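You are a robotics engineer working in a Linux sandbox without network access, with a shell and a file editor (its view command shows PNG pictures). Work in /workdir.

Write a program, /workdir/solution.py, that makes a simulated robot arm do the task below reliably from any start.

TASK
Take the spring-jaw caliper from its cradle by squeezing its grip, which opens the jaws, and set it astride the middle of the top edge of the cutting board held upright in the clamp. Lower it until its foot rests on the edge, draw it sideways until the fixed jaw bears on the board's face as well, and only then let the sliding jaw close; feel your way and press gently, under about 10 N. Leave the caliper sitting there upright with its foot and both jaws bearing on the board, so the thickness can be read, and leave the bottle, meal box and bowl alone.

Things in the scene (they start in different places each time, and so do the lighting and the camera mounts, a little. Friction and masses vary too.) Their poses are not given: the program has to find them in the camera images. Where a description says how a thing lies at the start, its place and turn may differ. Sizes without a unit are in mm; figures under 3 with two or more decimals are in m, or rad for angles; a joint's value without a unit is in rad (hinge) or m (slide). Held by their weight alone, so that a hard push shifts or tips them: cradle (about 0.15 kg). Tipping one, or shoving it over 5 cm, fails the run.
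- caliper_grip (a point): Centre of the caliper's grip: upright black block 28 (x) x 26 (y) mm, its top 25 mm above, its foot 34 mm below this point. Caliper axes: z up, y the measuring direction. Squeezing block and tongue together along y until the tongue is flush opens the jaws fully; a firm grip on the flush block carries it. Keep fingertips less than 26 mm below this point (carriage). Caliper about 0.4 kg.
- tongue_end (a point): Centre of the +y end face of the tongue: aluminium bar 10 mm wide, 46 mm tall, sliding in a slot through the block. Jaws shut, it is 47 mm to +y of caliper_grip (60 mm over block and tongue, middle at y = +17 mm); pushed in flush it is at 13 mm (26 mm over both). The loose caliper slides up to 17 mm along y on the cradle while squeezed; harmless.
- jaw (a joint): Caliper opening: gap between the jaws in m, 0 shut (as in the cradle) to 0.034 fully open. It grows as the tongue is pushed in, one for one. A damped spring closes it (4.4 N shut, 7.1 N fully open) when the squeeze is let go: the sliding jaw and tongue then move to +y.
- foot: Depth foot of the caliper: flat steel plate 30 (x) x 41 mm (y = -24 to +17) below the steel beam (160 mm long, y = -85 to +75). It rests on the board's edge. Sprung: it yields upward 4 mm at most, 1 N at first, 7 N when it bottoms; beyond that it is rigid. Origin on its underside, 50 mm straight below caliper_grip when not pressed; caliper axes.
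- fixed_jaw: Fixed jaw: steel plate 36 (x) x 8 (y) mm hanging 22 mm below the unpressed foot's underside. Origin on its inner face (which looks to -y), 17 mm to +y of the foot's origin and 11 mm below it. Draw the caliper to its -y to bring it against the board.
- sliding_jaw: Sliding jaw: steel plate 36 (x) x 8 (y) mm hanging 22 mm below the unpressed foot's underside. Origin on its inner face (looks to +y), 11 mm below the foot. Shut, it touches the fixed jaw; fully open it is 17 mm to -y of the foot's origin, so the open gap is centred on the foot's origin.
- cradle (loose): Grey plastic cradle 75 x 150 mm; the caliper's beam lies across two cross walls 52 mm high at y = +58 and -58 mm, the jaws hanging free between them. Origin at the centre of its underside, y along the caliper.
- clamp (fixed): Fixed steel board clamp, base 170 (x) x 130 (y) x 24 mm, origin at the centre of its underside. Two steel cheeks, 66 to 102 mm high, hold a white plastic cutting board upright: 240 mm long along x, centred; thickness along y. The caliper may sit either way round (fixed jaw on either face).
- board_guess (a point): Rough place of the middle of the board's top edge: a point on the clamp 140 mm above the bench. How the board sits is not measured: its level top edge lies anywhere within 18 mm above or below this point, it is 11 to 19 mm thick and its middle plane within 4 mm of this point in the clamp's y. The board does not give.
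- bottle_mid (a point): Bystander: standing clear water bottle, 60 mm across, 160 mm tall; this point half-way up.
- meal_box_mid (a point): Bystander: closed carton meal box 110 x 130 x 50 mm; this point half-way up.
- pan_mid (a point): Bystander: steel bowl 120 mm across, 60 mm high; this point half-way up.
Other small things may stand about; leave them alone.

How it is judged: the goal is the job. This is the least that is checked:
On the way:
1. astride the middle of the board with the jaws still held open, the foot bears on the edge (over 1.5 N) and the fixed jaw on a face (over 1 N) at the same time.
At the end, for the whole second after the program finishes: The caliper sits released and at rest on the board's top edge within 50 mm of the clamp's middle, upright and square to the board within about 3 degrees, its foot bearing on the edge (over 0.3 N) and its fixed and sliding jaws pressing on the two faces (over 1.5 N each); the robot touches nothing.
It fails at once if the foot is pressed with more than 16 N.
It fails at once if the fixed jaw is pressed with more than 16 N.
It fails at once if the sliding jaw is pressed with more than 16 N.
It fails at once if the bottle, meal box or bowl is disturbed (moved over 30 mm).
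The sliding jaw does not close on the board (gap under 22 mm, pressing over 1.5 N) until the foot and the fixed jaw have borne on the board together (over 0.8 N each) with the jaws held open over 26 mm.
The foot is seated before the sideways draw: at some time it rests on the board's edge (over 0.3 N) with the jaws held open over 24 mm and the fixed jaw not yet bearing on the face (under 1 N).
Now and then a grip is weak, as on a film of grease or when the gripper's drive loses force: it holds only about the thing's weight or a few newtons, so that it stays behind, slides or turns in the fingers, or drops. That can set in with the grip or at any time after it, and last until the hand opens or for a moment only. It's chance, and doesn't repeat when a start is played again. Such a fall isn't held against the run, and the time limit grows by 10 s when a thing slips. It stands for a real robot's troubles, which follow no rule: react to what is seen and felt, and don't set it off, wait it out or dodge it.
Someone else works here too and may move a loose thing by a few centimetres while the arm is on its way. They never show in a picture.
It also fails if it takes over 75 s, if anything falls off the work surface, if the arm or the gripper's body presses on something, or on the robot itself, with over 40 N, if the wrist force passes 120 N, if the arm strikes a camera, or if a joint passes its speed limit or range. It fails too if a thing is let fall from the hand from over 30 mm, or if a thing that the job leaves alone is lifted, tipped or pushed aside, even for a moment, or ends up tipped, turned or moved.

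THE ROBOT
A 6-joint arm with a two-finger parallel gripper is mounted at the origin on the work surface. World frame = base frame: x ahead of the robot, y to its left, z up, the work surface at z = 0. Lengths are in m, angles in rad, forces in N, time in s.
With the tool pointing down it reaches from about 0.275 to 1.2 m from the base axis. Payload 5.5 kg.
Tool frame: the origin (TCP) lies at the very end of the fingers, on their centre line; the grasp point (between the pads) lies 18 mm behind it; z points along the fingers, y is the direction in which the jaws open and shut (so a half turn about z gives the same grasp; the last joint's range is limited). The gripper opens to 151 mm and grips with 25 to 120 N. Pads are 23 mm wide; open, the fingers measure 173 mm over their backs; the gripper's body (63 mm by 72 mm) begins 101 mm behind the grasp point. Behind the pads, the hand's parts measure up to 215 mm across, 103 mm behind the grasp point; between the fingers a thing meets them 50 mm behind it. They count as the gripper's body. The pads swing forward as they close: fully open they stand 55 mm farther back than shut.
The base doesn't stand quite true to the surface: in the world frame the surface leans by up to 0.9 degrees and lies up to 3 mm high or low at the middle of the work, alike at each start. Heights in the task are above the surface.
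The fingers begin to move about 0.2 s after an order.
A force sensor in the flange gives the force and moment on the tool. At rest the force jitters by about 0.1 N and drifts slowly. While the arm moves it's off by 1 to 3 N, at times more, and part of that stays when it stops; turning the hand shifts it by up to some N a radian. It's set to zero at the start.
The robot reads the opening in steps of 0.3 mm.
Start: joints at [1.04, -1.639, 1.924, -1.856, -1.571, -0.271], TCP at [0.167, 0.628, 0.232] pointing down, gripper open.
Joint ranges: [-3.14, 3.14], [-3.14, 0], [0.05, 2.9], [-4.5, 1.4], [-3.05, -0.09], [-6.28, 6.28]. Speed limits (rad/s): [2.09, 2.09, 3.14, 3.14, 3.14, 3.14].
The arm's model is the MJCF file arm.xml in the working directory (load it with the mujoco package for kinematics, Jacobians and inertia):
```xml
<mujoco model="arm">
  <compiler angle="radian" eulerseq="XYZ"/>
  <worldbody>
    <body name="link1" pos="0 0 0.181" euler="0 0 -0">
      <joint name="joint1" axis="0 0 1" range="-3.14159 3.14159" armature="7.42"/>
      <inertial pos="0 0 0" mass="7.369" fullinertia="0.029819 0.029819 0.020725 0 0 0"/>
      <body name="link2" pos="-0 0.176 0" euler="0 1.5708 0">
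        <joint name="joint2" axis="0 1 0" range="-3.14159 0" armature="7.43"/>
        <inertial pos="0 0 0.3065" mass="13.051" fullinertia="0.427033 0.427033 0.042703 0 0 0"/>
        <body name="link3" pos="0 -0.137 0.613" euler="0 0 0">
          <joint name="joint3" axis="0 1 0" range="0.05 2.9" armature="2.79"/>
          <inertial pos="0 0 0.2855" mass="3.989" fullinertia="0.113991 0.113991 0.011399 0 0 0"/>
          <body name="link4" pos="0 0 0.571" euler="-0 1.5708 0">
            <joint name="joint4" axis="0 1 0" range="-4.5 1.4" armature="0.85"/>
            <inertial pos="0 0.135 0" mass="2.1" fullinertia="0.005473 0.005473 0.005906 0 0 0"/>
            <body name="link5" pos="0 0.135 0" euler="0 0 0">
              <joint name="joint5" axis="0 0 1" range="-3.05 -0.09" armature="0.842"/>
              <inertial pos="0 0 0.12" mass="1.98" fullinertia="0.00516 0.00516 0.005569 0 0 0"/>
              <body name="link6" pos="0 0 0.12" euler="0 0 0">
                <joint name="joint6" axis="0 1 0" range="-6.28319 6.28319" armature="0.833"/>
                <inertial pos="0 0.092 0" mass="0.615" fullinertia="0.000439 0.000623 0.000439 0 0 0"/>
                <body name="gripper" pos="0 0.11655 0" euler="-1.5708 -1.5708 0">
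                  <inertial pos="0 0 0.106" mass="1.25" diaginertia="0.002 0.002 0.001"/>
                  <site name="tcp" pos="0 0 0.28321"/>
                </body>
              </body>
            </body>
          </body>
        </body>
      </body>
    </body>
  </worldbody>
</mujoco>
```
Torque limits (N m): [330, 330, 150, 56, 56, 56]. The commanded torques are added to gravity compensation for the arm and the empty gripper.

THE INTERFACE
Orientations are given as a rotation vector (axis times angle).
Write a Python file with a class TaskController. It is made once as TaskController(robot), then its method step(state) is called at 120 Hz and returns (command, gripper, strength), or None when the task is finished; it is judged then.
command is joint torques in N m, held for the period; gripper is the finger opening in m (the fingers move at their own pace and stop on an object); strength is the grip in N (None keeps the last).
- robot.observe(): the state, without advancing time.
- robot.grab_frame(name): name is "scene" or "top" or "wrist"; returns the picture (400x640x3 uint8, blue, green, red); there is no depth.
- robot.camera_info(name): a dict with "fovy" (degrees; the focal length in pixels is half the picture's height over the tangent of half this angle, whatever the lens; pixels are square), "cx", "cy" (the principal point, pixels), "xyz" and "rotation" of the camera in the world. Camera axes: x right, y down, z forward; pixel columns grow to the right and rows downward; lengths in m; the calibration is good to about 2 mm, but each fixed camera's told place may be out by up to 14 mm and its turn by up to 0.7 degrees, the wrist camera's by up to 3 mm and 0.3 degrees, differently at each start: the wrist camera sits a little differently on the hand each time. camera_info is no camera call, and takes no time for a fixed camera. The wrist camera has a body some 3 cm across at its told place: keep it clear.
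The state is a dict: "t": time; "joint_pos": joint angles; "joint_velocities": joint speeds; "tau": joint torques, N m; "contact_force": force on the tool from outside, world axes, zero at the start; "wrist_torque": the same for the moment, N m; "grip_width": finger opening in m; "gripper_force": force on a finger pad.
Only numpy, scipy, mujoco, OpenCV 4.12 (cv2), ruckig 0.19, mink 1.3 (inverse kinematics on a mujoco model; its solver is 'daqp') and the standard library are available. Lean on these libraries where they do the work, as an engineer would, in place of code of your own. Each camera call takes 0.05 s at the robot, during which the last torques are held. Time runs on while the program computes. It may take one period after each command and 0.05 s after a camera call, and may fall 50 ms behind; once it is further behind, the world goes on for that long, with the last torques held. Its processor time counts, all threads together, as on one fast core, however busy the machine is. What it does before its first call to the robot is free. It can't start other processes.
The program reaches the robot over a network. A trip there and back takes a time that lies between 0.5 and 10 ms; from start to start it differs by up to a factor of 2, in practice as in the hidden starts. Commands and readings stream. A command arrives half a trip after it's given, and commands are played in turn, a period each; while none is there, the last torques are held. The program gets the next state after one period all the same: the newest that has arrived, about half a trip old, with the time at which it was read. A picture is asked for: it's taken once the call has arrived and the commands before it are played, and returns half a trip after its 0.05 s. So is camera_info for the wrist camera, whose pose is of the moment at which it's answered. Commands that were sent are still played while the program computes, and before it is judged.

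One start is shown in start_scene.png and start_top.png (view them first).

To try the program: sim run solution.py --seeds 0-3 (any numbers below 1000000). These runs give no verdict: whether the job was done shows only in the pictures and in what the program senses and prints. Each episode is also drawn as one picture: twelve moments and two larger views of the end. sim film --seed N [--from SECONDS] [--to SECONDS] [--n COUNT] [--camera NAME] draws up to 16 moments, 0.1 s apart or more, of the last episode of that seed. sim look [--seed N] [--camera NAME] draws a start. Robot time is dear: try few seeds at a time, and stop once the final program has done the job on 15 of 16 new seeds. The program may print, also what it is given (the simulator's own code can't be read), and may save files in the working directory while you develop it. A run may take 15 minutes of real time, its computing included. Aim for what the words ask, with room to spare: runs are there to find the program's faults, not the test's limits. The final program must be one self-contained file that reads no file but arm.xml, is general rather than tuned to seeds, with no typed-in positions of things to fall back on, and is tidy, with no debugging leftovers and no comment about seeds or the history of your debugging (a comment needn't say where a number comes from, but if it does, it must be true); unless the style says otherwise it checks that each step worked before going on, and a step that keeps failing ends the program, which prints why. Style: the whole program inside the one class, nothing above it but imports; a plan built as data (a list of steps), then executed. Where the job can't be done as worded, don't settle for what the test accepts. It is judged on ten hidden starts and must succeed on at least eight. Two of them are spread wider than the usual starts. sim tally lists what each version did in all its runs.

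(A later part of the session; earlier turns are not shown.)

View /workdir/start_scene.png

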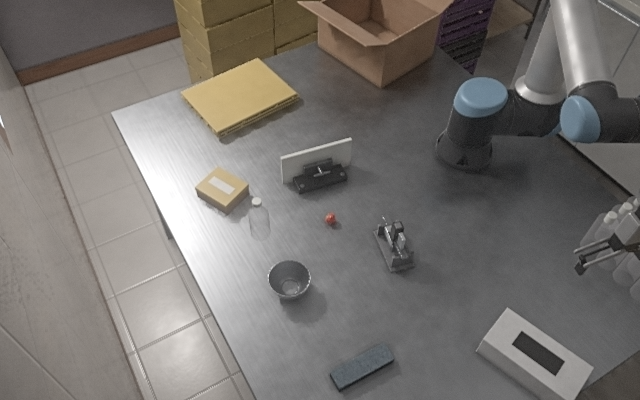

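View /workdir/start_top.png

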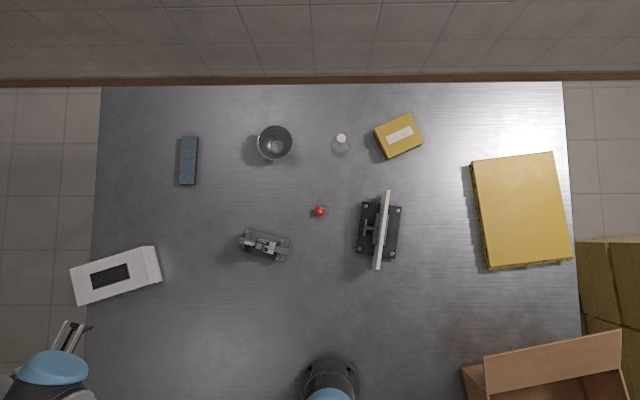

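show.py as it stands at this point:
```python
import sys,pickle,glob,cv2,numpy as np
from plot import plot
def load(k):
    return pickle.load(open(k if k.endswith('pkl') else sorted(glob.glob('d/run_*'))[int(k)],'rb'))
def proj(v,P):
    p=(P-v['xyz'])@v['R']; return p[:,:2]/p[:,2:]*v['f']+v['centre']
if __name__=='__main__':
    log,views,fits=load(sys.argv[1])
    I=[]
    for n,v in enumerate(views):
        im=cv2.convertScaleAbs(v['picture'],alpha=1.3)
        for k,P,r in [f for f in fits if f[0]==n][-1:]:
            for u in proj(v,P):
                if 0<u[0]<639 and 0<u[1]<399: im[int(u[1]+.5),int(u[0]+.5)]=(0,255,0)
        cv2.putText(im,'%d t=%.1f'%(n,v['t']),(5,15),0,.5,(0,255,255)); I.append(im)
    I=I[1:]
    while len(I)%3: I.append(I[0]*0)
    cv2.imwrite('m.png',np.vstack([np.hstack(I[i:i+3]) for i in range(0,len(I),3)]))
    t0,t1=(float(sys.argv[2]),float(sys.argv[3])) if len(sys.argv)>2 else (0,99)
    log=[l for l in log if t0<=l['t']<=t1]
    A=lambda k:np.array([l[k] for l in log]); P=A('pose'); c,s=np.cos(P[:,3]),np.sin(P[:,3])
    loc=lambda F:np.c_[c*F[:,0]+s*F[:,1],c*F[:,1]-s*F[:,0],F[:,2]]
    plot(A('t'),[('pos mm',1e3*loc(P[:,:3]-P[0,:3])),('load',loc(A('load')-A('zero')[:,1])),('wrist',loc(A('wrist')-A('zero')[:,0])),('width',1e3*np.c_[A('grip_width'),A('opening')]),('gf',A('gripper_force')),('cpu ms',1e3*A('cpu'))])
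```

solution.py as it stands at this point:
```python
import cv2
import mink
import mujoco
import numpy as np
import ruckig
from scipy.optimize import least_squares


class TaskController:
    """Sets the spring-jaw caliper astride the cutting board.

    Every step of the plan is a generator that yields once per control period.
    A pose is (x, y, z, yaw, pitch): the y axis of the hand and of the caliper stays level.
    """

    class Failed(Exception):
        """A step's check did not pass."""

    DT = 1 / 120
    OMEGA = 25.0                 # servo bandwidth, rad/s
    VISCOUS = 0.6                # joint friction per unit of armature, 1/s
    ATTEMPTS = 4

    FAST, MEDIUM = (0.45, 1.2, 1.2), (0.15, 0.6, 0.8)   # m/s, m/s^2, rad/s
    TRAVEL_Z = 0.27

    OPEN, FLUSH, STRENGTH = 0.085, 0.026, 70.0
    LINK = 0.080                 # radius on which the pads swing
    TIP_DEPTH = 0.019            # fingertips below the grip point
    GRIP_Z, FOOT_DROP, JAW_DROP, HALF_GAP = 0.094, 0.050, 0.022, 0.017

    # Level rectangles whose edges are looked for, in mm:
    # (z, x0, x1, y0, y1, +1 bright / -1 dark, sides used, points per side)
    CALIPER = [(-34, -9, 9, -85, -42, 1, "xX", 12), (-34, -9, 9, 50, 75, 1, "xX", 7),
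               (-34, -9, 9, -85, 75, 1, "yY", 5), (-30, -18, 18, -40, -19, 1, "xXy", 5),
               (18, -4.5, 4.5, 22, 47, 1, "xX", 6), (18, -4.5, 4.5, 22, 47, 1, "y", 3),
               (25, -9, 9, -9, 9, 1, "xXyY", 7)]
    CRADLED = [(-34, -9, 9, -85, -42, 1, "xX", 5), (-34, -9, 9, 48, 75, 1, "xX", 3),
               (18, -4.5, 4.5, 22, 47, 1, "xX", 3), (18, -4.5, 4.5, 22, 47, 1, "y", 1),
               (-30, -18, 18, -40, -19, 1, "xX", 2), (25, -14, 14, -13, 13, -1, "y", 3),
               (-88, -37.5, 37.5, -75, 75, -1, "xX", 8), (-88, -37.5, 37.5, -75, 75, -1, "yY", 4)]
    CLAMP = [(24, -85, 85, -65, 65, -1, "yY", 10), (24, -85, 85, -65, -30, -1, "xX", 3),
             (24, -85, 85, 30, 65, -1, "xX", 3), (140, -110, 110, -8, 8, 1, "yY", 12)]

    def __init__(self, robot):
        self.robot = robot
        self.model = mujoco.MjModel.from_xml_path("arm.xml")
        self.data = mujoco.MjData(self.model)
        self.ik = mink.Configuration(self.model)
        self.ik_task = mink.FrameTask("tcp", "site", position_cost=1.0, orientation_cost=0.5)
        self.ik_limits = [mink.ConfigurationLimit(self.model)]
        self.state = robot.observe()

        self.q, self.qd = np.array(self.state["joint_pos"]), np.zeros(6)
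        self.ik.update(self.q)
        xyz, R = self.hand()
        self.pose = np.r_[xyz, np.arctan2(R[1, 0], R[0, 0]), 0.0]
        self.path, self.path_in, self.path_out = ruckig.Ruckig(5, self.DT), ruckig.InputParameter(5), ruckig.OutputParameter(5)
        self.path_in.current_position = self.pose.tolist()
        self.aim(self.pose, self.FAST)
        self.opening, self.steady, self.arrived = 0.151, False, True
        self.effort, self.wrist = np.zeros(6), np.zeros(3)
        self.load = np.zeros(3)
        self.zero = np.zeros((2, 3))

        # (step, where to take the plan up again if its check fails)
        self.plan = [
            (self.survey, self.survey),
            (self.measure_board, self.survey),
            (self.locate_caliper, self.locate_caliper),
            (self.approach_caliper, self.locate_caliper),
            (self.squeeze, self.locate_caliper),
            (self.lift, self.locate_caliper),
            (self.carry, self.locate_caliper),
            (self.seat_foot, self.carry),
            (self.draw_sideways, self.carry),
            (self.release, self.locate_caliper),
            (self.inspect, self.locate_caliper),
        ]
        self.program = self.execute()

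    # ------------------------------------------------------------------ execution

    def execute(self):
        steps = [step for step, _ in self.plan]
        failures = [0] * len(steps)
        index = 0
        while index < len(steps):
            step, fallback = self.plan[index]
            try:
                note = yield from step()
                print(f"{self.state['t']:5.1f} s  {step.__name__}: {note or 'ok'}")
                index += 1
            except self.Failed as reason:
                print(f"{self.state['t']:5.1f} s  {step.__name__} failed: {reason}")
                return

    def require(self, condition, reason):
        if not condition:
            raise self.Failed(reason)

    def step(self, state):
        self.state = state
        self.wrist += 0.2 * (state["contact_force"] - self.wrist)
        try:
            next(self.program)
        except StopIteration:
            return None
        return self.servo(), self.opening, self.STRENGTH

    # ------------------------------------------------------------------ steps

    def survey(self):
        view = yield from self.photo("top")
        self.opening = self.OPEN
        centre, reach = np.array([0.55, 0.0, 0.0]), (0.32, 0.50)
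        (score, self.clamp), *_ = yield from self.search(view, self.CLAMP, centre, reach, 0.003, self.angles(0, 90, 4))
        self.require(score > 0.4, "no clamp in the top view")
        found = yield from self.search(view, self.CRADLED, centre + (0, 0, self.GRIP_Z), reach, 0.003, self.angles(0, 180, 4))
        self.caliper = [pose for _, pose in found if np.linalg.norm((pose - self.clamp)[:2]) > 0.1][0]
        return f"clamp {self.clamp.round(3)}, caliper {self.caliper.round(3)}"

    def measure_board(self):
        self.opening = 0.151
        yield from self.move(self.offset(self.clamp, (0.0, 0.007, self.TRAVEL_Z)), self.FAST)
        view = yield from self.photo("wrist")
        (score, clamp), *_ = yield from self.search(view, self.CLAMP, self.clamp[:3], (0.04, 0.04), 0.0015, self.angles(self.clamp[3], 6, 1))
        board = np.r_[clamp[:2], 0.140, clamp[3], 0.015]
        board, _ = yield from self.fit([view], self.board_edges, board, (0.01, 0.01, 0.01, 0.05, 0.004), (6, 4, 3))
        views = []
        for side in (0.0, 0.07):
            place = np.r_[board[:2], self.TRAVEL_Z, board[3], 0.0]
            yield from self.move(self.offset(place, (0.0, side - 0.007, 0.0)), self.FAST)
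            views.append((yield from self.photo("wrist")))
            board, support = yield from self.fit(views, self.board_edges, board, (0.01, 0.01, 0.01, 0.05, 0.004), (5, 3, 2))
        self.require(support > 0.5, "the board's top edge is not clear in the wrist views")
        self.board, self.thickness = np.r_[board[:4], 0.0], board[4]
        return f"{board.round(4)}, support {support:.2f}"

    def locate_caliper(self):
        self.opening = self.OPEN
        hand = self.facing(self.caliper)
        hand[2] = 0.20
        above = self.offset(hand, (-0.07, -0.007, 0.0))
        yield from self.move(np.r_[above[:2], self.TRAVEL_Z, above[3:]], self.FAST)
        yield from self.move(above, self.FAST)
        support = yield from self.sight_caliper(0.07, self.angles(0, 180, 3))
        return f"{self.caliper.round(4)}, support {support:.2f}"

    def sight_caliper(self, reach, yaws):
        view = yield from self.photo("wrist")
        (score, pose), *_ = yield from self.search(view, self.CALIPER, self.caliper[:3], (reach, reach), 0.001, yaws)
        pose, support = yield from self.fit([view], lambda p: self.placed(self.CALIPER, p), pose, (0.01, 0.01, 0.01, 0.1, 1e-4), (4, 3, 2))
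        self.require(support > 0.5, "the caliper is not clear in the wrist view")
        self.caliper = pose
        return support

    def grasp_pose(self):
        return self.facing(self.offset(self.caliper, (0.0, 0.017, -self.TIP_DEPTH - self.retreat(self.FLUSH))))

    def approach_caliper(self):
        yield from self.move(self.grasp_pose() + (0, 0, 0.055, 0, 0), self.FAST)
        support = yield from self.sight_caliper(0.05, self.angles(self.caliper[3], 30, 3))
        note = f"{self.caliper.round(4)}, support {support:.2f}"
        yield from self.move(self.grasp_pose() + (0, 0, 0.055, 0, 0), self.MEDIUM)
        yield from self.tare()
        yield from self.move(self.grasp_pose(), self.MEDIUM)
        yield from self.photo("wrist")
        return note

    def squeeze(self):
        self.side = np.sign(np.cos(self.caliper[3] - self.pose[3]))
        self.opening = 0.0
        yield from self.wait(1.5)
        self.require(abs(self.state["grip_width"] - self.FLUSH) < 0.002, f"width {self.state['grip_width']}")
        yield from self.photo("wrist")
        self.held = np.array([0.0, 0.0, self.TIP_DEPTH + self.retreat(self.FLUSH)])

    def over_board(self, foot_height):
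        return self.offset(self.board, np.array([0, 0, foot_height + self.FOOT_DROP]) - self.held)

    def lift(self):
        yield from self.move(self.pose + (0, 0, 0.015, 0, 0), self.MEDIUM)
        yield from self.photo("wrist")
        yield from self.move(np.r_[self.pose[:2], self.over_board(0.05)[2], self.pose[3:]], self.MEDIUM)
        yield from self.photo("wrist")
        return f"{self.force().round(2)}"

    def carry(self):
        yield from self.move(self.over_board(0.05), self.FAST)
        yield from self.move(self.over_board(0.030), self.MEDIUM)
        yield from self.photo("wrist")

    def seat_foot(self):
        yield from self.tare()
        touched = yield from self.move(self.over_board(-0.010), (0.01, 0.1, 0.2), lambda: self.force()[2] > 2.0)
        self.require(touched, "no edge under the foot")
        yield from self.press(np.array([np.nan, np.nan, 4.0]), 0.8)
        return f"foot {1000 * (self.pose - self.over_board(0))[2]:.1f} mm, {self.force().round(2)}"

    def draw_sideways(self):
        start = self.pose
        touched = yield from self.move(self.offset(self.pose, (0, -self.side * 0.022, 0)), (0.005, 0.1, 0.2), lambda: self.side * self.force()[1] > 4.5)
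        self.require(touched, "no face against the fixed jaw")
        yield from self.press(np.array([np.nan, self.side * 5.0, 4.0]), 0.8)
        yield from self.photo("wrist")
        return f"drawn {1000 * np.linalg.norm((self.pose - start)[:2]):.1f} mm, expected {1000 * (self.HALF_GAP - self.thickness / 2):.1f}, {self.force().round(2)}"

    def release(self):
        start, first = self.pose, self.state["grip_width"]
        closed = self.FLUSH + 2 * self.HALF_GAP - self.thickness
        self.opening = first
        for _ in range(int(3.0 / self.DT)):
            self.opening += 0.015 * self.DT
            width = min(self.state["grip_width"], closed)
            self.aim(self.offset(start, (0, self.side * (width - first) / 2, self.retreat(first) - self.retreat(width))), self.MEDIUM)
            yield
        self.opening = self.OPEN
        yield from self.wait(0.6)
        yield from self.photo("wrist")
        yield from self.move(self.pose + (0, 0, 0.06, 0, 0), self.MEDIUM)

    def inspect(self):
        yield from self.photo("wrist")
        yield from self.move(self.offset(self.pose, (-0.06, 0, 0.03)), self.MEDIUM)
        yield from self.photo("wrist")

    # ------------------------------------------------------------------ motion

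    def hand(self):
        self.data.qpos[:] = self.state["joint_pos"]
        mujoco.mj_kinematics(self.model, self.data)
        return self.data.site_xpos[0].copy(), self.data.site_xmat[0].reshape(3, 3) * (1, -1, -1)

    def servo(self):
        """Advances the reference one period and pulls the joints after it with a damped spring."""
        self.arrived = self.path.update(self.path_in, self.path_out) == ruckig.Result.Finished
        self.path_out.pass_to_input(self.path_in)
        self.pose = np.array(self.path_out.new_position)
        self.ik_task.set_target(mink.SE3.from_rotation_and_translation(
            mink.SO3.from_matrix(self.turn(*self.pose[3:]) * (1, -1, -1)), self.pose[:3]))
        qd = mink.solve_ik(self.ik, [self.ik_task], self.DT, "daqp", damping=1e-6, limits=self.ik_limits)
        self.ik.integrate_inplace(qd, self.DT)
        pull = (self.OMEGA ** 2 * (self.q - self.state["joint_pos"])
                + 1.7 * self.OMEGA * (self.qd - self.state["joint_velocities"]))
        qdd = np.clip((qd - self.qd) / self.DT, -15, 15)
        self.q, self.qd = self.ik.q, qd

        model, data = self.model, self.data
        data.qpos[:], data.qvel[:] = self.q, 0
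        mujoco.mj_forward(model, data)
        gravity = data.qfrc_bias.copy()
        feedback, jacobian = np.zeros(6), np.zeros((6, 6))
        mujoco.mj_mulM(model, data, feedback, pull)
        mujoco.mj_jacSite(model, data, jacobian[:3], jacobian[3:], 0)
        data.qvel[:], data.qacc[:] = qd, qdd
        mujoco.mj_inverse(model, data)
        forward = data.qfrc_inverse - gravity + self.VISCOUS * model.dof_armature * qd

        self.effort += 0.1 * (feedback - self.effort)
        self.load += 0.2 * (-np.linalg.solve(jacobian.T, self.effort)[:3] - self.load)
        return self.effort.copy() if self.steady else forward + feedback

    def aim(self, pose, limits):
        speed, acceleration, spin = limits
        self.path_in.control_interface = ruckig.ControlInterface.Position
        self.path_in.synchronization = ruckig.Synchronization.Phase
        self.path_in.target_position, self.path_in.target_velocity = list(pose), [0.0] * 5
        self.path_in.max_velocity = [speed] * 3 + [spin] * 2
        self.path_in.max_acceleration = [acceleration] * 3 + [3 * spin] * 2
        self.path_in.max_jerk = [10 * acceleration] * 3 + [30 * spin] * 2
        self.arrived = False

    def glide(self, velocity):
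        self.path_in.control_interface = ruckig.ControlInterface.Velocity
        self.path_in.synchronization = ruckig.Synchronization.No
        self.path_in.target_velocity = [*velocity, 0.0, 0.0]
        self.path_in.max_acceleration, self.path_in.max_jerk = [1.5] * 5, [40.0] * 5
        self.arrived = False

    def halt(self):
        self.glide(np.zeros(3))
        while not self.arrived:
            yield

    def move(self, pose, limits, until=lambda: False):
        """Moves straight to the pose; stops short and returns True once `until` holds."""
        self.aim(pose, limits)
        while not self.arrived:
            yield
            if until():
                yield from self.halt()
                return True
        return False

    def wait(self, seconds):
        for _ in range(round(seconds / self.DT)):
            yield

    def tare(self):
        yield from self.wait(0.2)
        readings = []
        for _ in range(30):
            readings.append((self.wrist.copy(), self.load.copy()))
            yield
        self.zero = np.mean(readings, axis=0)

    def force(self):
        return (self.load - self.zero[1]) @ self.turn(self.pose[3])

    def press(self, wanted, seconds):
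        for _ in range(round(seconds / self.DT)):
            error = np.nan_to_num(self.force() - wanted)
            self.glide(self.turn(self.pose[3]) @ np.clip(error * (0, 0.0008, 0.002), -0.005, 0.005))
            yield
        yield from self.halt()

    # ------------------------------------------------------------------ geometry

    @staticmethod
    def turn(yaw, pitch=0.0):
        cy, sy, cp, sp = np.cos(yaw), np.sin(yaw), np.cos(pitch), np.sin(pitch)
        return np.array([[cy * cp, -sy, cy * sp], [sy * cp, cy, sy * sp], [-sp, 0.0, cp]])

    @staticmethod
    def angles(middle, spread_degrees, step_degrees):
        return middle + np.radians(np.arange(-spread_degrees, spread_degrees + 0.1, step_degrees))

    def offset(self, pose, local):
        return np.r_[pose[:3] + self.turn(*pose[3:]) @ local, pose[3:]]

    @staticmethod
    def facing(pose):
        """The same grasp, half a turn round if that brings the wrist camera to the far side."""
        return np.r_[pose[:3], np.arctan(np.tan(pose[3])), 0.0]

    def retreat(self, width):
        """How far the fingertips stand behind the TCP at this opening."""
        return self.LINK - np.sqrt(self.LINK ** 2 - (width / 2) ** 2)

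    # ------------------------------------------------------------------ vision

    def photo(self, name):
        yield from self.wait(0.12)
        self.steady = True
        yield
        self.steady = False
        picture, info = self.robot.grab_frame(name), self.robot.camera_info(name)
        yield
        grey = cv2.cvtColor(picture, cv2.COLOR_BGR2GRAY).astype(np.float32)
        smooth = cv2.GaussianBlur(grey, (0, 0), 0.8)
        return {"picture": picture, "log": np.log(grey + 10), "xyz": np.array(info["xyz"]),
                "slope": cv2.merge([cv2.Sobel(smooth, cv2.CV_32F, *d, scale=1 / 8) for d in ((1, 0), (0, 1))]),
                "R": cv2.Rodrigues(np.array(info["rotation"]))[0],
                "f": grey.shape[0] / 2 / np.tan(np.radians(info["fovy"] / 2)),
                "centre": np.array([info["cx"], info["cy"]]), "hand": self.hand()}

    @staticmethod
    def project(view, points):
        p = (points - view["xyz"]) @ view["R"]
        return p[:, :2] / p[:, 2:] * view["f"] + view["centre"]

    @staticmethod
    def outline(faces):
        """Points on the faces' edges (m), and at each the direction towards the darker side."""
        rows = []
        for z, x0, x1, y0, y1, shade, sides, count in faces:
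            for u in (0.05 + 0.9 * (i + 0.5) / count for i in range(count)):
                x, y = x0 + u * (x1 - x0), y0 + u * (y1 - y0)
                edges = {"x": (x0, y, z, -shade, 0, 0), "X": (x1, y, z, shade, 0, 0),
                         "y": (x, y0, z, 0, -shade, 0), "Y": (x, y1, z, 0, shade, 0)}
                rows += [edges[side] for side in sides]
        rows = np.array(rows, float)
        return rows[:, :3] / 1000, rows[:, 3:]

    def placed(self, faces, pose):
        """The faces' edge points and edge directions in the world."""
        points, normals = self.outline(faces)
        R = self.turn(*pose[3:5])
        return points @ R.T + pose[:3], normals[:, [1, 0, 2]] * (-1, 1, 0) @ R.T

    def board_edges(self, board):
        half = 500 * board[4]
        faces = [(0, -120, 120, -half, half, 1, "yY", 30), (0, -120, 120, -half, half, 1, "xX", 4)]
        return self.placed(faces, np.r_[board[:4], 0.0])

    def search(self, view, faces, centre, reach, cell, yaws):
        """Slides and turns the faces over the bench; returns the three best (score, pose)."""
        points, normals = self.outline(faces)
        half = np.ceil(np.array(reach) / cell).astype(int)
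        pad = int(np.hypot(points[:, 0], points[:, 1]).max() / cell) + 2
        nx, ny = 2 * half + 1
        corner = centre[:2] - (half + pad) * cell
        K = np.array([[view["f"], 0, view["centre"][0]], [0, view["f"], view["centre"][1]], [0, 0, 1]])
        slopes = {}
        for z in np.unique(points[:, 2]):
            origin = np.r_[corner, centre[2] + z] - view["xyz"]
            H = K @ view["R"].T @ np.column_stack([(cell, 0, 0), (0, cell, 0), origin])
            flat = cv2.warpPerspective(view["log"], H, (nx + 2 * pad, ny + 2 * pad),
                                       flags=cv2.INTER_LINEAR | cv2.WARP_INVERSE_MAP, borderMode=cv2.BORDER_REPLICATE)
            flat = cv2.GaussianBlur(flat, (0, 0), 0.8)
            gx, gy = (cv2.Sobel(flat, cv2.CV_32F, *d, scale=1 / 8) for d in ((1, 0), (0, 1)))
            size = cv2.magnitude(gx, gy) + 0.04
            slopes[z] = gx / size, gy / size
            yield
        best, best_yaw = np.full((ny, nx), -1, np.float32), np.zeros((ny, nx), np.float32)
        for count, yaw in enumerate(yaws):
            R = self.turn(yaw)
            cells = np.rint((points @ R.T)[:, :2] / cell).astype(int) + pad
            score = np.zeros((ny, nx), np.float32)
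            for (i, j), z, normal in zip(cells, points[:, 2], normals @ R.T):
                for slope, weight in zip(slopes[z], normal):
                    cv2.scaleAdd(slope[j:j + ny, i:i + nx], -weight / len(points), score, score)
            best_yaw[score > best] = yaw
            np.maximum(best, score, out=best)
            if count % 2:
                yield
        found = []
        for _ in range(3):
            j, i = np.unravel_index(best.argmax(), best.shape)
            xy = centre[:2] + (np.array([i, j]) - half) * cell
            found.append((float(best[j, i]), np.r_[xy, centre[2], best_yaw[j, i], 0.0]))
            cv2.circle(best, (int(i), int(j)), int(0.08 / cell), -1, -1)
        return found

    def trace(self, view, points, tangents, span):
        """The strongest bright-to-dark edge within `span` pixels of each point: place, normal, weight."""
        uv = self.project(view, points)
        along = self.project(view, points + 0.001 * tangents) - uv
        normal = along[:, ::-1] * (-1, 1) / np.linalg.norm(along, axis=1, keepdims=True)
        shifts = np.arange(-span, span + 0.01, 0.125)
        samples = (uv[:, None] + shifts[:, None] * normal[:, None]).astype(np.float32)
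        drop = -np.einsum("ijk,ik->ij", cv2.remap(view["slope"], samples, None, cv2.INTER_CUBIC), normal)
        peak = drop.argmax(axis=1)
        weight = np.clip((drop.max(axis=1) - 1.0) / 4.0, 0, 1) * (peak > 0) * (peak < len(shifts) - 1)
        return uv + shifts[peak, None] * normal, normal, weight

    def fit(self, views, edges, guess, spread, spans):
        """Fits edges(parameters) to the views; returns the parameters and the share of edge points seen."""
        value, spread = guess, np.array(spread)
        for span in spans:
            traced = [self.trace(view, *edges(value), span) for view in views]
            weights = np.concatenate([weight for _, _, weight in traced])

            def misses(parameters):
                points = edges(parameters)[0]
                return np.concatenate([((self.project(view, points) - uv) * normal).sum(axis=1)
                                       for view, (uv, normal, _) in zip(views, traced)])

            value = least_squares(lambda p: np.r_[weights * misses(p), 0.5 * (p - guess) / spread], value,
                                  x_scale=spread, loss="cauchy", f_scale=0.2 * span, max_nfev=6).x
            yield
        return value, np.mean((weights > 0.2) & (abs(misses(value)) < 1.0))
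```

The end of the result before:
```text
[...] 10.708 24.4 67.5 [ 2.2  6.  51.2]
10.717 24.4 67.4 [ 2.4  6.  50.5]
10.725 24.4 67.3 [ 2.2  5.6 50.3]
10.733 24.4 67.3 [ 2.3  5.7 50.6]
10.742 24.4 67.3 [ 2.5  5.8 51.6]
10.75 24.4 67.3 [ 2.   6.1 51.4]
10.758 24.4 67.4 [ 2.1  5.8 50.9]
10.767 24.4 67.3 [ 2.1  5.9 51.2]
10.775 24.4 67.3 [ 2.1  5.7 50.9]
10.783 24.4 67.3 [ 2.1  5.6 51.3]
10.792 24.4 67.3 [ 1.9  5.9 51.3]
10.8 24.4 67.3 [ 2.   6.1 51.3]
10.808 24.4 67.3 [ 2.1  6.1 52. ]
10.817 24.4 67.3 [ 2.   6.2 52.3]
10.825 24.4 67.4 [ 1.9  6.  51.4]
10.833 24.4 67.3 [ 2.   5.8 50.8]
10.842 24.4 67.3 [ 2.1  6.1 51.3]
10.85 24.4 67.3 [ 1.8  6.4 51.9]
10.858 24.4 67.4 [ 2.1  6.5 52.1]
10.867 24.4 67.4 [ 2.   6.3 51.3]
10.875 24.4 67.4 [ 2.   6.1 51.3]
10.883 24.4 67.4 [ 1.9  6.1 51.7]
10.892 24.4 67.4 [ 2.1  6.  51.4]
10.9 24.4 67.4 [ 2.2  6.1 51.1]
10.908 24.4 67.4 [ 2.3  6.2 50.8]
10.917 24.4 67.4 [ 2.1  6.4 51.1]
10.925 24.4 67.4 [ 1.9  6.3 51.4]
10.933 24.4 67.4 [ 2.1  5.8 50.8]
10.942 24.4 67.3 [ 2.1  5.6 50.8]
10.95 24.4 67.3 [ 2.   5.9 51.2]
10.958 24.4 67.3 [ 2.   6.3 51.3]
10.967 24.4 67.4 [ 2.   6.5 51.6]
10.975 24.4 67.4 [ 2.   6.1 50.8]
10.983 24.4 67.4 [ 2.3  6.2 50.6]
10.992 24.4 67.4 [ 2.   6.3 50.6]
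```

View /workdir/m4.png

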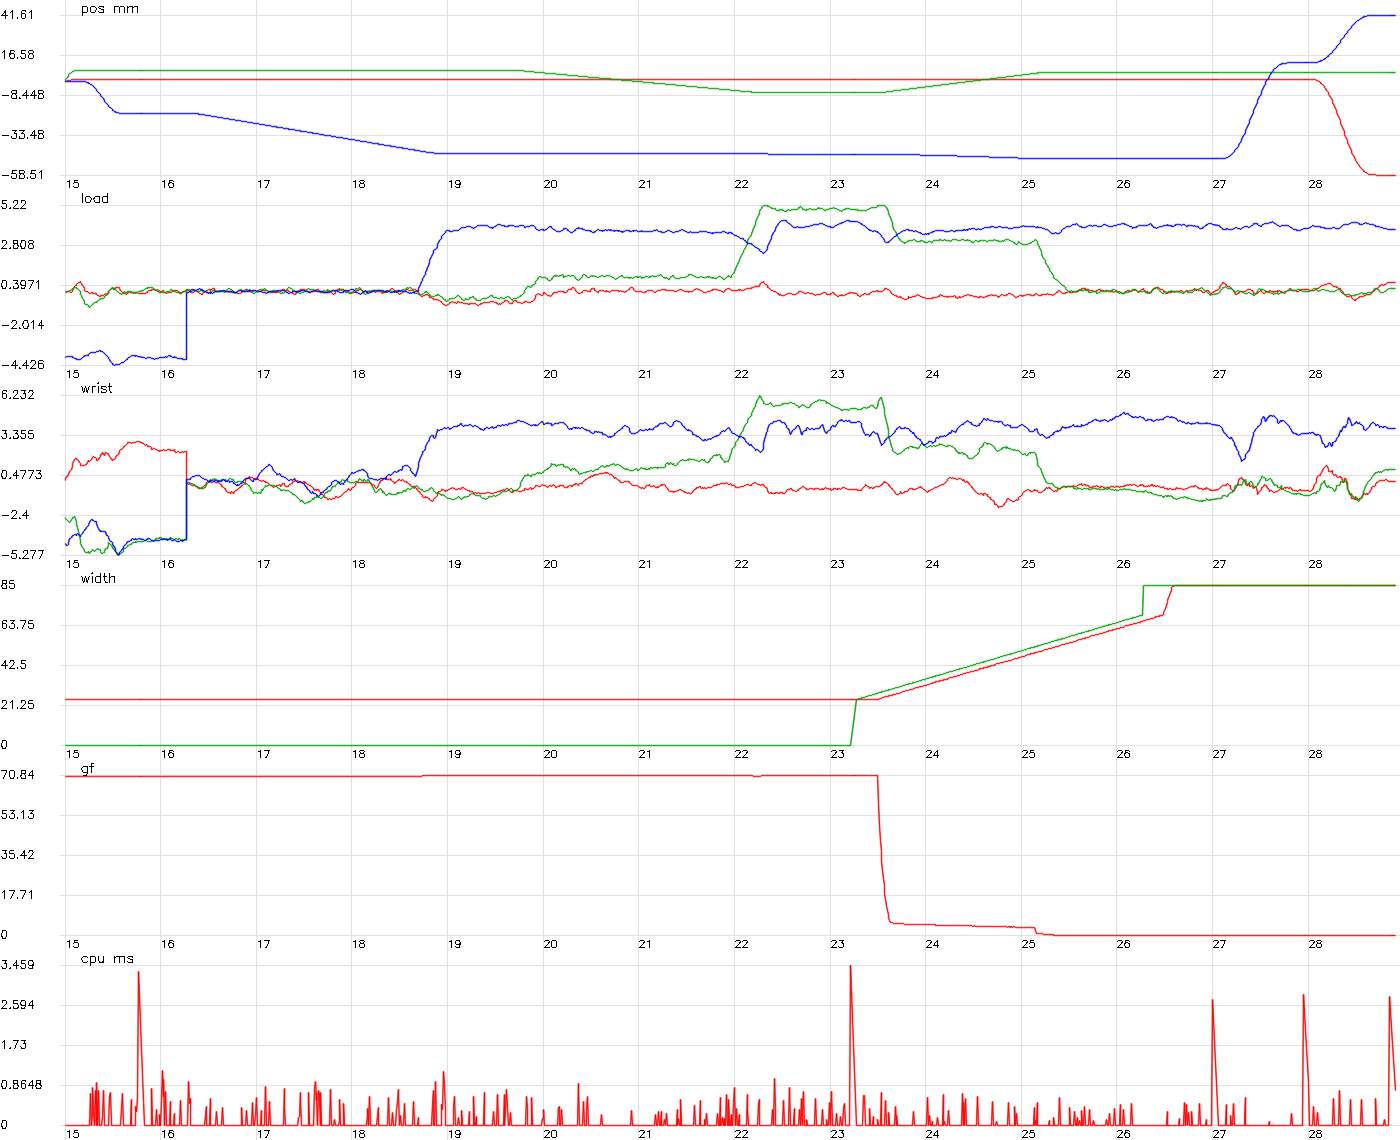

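```bash
cd /workdir; python - <<'E'
from show import *
log,views,fits=load('-1')
out=[]
for n,(x,y) in ((4,(190,30)),(5,(220,120)),(6,(215,160)),(8,(195,160)),(10,(195,160)),(13,(210,130))):
    v=views[n]; c=cv2.resize(cv2.convertScaleAbs(v['picture'][y:y+130,x:x+300],alpha=1.4),None,fx=3,fy=3,interpolation=cv2.INTER_CUBIC)
    for k,P,r in [f for f in fits if f[0]==n][-1:]:
        for u in (proj(v,P)-(x,y)+.5)*3-.5: cv2.circle(c,(int(u[0]+.5),int(u[1]+.5)),1,(0,255,0),-1)
    out.append(c)
cv2.imwrite('m.png',np.vstack([np.hstack(out[i:i+2]) for i in (0,2,4)]))
E
```

View /workdir/m.png

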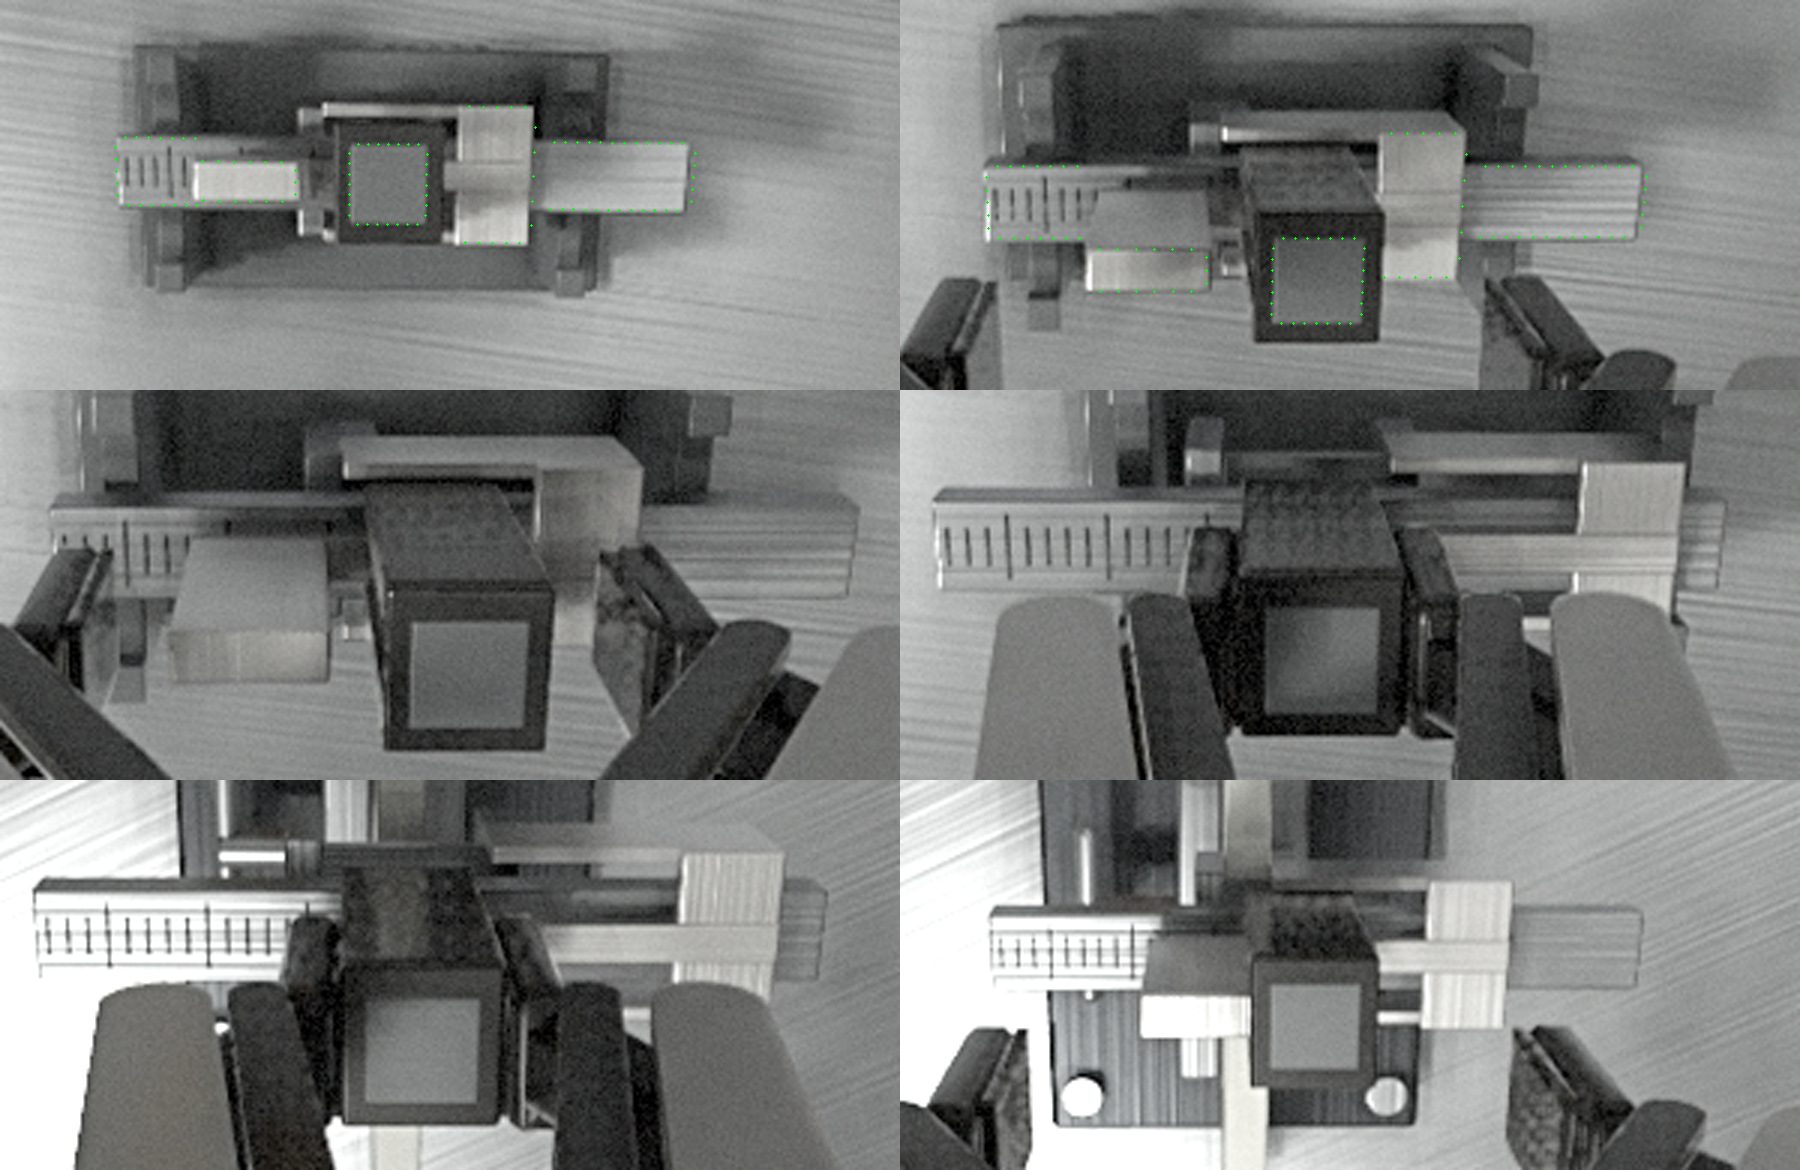

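```bash
cd /workdir; python - <<'E'
s=open('solution.py').read()
def rep(a,b):
    global s
    assert a in s,a
    s=s.replace(a,b)
def between(a,b,new):
    global s
    i=s.index(a); j=s.index(b,i); s=s[:i]+new+s[j:]
rep('''    CRADLED =''','''    HELD = [(-34, -9, 9, 25, 75, 1, "xX", 12), (-34, -6, 9, -85, 75, 1, "yY", 5),
            (-30, -6, 18, -74, -53, 1, "XyY", 6), (25, -9, 9, -9, 9, 1, "xXyY", 8)]
    CRADLED =''')
rep("        self.opening = self.OPEN\n        centre","        centre")
rep("board, (0.01, 0.01, 0.01, 0.05, 0.004), (6, 4, 3))","board, (0.01, 0.01, 0.003, 0.05, 0.004), (6, 4, 3), False)")
between("            board, support = yield from self.fit(views","        self.require(support > 0.5, \"the board",'''            fits = []
            for height in (0.126, 0.135, 0.145, 0.154):
                fits.append((yield from self.fit(views, self.board_edges, np.r_[board[:2], height, board[3:]], (0.01, 0.01, 0.01, 0.05, 0.004), (5, 3, 2), False)))
            board, support = max(fits, key=lambda f: f[1])
''')
rep("def trace(self, view, points, tangents, span):","def trace(self, view, points, tangents, span, signed):")
rep("        peak = drop.argmax","        drop = drop if signed else abs(drop)\n        peak = drop.argmax")
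rep("guess, spread, spans):","guess, spread, spans, signed=True):")
rep("*edges(value), span)","*edges(value), span, signed)")
between("    def grasp_pose","    def seat_foot",'''    def grasp_pose(self):
        return self.facing(self.offset(self.caliper, (0.0, 0.017, -self.TIP_DEPTH - self.retreat(self.OPEN))))

    def approach_caliper(self):
        yield from self.move(self.grasp_pose() + (0, 0, 0.055, 0, 0), self.FAST)
        support = yield from self.sight_caliper(0.05, self.angles(self.caliper[3], 30, 3))
        note = f"{self.caliper.round(4)}, support {support:.2f}"
        yield from self.move(self.grasp_pose() + (0, 0, 0.055, 0, 0), self.MEDIUM)
        yield from self.move(self.grasp_pose(), self.MEDIUM)
        support = yield from self.sight_caliper(0.03, self.angles(self.caliper[3], 6, 3))
        return note + f" {self.caliper.round(4)}, support {support:.2f}"

    def work_fingers(self, goal, speed, span):
        start, first = self.pose, self.state["grip_width"]
        for self.opening in np.r_[np.arange(first, goal, np.sign(goal - first) * speed * self.DT), [goal] * 40]:
            width = self.state["grip_width"]
            shift = (min(width, span) - min(first, span)) / 2
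            self.aim(self.offset(start, (0, self.side * shift, self.retreat(first) - self.retreat(width))), (0.1, 2.0, 0.5))
            yield

    def squeeze(self):
        self.side = np.sign(np.cos(self.caliper[3] - self.pose[3]))
        yield from self.work_fingers(0.020, 0.035, 0.060)
        self.opening = 0.0
        self.require(abs(self.state["grip_width"] - self.FLUSH) < 0.003, f"width {self.state['grip_width']}")
        self.held = np.array([0.0, 0.0, self.TIP_DEPTH + self.retreat(self.FLUSH), 0, 0])
        return (yield from self.sight_held())

    def sight_held(self):
        view = yield from self.photo("wrist")
        xyz, R = view["hand"]
        view = dict(view, xyz=R.T @ (view["xyz"] - xyz), R=R.T @ view["R"])
        pose, support = yield from self.fit([view], lambda p: self.placed(self.HELD, p), self.held, (0.004, 0.004, 0.004, 0.005, 0.05), (7, 4, 2))
        self.held = pose
        return f"held {(pose[:3] * 1000).round(1)} {np.degrees(pose[3:]).round(1)} support {support:.2f} load {self.load.round(1)}"

    def over_board(self, foot_height):
        return self.offset(self.board, np.array([0, 0, foot_height + self.FOOT_DROP]) - self.held[:3])

    def lift(self):
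        yield from self.move(self.pose + (0, 0, 0.015, 0, 0), self.MEDIUM)
        note = yield from self.sight_held()
        self.require(self.load[2] < -2.5, note)
        yield from self.move(np.r_[self.pose[:2], self.over_board(0.045)[2], self.pose[3:]], self.FAST)
        return note

    def carry(self):
        yield from self.move(self.over_board(0.045), self.FAST)
        yield from self.move(self.over_board(0.032), self.MEDIUM)
        note = yield from self.sight_held()
        self.require(self.load[2] < -2.5, note)
        yield from self.move(self.over_board(0.030), self.MEDIUM)
        return note

''')
between("    def release","    def inspect",'''    def release(self):
        closed = self.FLUSH + 2 * self.HALF_GAP - self.thickness
        yield from self.work_fingers(closed + 0.008, 0.018, closed)
        self.opening = self.OPEN
        yield from self.wait(0.5)
        yield from self.move(self.pose + (0, 0, 0.06, 0, 0), self.MEDIUM)

''')
rep('''    def inspect(self):
        yield from self.photo("wrist")
''','''    def inspect(self):
''')
open('solution.py','w').write(s)
d=open('dev.txt').read()
d=d.replace("s._fits.append((v['n'], edges(r[0])[0], r))","s._fits.append((v['n'], s.project(v,edges(r[0])[0]), r))")
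open('dev.txt','w').write(d)
d=open('show.py').read().replace("for u in proj(v,P):","for u in P:")
open('show.py','w').write(d)
E
cat solution.py dev.txt > dev.py; sim run dev.py --seeds 1-4
```

```text
seed 1: ran (29.44 s, 0.11 s of it while the program computed)
  peaks (forces smoothed over 0.04 s; joint_speed as a share of its limit): {'wrist_N': 9.25, 'joint_speed': 0.64}
  printed:
    d/run_1799221425846.pkl
      0.8 s  survey: clamp [ 0.487 -0.192  0.     0.384  0.   ], caliper [ 0.526  0.336  0.094 -0.349  0.   ]
      4.9 s  measure_board: [ 0.4941 -0.2086  0.137   0.4059  0.0172], support 1.00
      7.9 s  locate_caliper: [ 0.5352  0.3274  0.0938 -0.3275  0.    ], support 0.81
     10.1 s  approach_caliper: [ 0.5341  0.3271  0.0939 -0.3189  0.    ], support 0.77 [ 0.533   0.327   0.0923 -0.3149 -0.    ], support 0.68
     12.5 s  squeeze: held [-1.   1.1 17.4] [ 0.3 -0.7] support 0.76 load [0.  0.8 0.7]
     13.9 s  lift: held [-1.2  1.1 16.8] [ 0.3 -0.8] support 0.79 load [ 0.2  0.2 -3.9]
     16.5 s  carry: held [ 0.8  1.6 22.1] [ 0.2 -0. ] support 0.82 load [ 0.1  0.  -3.7]
     20.9 s  seat_foot: foot -0.6 mm, [-0.43  0.63  4.  ]
     24.0 s  draw_sideways: drawn 11.2 mm, expected 8.4, [-0.06  5.09  3.99]
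     27.1 s  release: ok
     28.0 s  inspect: ok
seed 2: ran (28.7 s, 0.11 s of it while the program computed)
  peaks (forces smoothed over 0.04 s; joint_speed as a share of its limit): {'wrist_N': 9.2, 'joint_speed': 0.44}
  printed:
    d/run_1799221425845.pkl
      0.8 s  survey: clamp [ 0.517  0.27   0.    -0.384  0.   ], caliper [ 0.559 -0.201  0.094 -0.419  0.   ]
      4.4 s  measure_board: [ 0.5054  0.2668  0.1278 -0.3687  0.0165], support 0.99
      7.4 s  locate_caliper: [ 0.55   -0.2013  0.0925 -0.3922  0.    ], support 0.91
      9.6 s  approach_caliper: [ 0.5499 -0.201   0.0905 -0.3928  0.    ], support 0.87 [ 0.5488 -0.201   0.0876 -0.3951  0.    ], support 0.74
     12.0 s  squeeze: held [-0.1 -1.  19.4] [0.1 0.3] support 0.79 load [0.5 0.9 0.7]
     13.3 s  lift: held [-0.2 -1.  19. ] [0.2 0.3] support 0.79 load [-0.1  0.1 -4.4]
     15.7 s  carry: held [ 0.1 -1.  20. ] [0.1 0.3] support 0.85 load [ 0.1  0.1 -4.4]
     20.1 s  seat_foot: foot -0.4 mm, [-0.66 -0.36  3.89]
     23.3 s  draw_sideways: drawn 11.1 mm, expected 8.8, [-0.15  5.09  3.9 ]
     26.4 s  release: ok
     27.3 s  inspect: ok
seed 3: ran (29.29 s, 0.12 s of it while the program computed)
  peaks (forces smoothed over 0.04 s; joint_speed as a share of its limit): {'wrist_N': 9.24, 'joint_speed': 0.63}
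  printed:
    d/run_1799221425850.pkl
      0.8 s  survey: clamp [ 0.523 -0.279  0.     0.105  0.   ], caliper [ 0.499  0.114  0.094 -0.209  0.   ]
      5.0 s  measure_board: [ 0.523  -0.2685  0.137   0.0751  0.0158], support 1.00
      7.6 s  locate_caliper: [ 0.5024  0.1322  0.0913 -0.2091  0.    ], support 0.77
      9.8 s  approach_caliper: [ 0.5017  0.1315  0.0931 -0.2096  0.    ], support 0.85 [ 0.5018  0.1314  0.0938 -0.2104  0.    ], support 0.69
     12.2 s  squeeze: held [ 0.6 -0.5 21.4] [0.1 0.2] support 0.77 load [0.4 1.2 0.7]
     13.5 s  lift: held [ 0.4 -0.5 21. ] [0.1 0.2] support 0.75 load [ 0.  -0.  -3.8]
     15.8 s  carry: held [ 0.7 -0.5 21.9] [0.  0.3] support 0.80 load [-0.1  0.1 -3.7]
     20.2 s  seat_foot: foot -1.0 mm, [-0.52  0.3   3.93]
     23.8 s  draw_sideways: drawn 12.4 mm, expected 9.1, [-0.03  5.01  4.12]
     26.9 s  release: ok
     27.9 s  inspect: ok
seed 4: ran (28.5 s, 0.11 s of it while the program computed)
  peaks (forces smoothed over 0.04 s; joint_speed as a share of its limit): {'wrist_N': 9.18, 'joint_speed': 0.42}
  printed:
    d/run_1799221425845.pkl
      0.8 s  survey: clamp [ 0.538  0.129  0.    -0.384  0.   ], caliper [ 0.613 -0.201  0.094 -0.07   0.   ]
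      4.4 s  measure_board: [ 0.5447  0.1281  0.1358 -0.3719  0.017 ], support 0.93
      7.1 s  locate_caliper: [ 0.6239 -0.2087  0.0858 -0.0692  0.    ], support 0.75
      9.3 s  approach_caliper: [ 0.6236 -0.2091  0.087  -0.063  -0.    ], support 0.84 [ 0.6232 -0.2093  0.0863 -0.0608 -0.    ], support 0.60
     11.7 s  squeeze: held [-1.3 -0.9 16.2] [ 0.2 -0.8] support 0.70 load [0.2 1.4 1.3]
     13.1 s  lift: held [-1.4 -0.9 16. ] [ 0.2 -0.9] support 0.69 load [ 0.1  0.  -4.4]
     15.3 s  carry: held [-0.4 -0.9 18.4] [-0.1 -0.4] support 0.65 load [-0.2  0.  -4.1]
     19.9 s  seat_foot: foot -3.1 mm, [-0.63 -0.16  3.9 ]
     23.1 s  draw_sideways: drawn 11.2 mm, expected 8.5, [-0.26  5.07  4.27]
     26.2 s  release: ok
     27.1 s  inspect: ok
seed 1 drawn, picture: /workdir/pics/film_8_1.png
seed 2 drawn, picture: /workdir/pics/film_8_2.png
seed 3 drawn, picture: /workdir/pics/film_8_3.png
seed 4 drawn, picture: /workdir/pics/film_8_4.png
4 run
```

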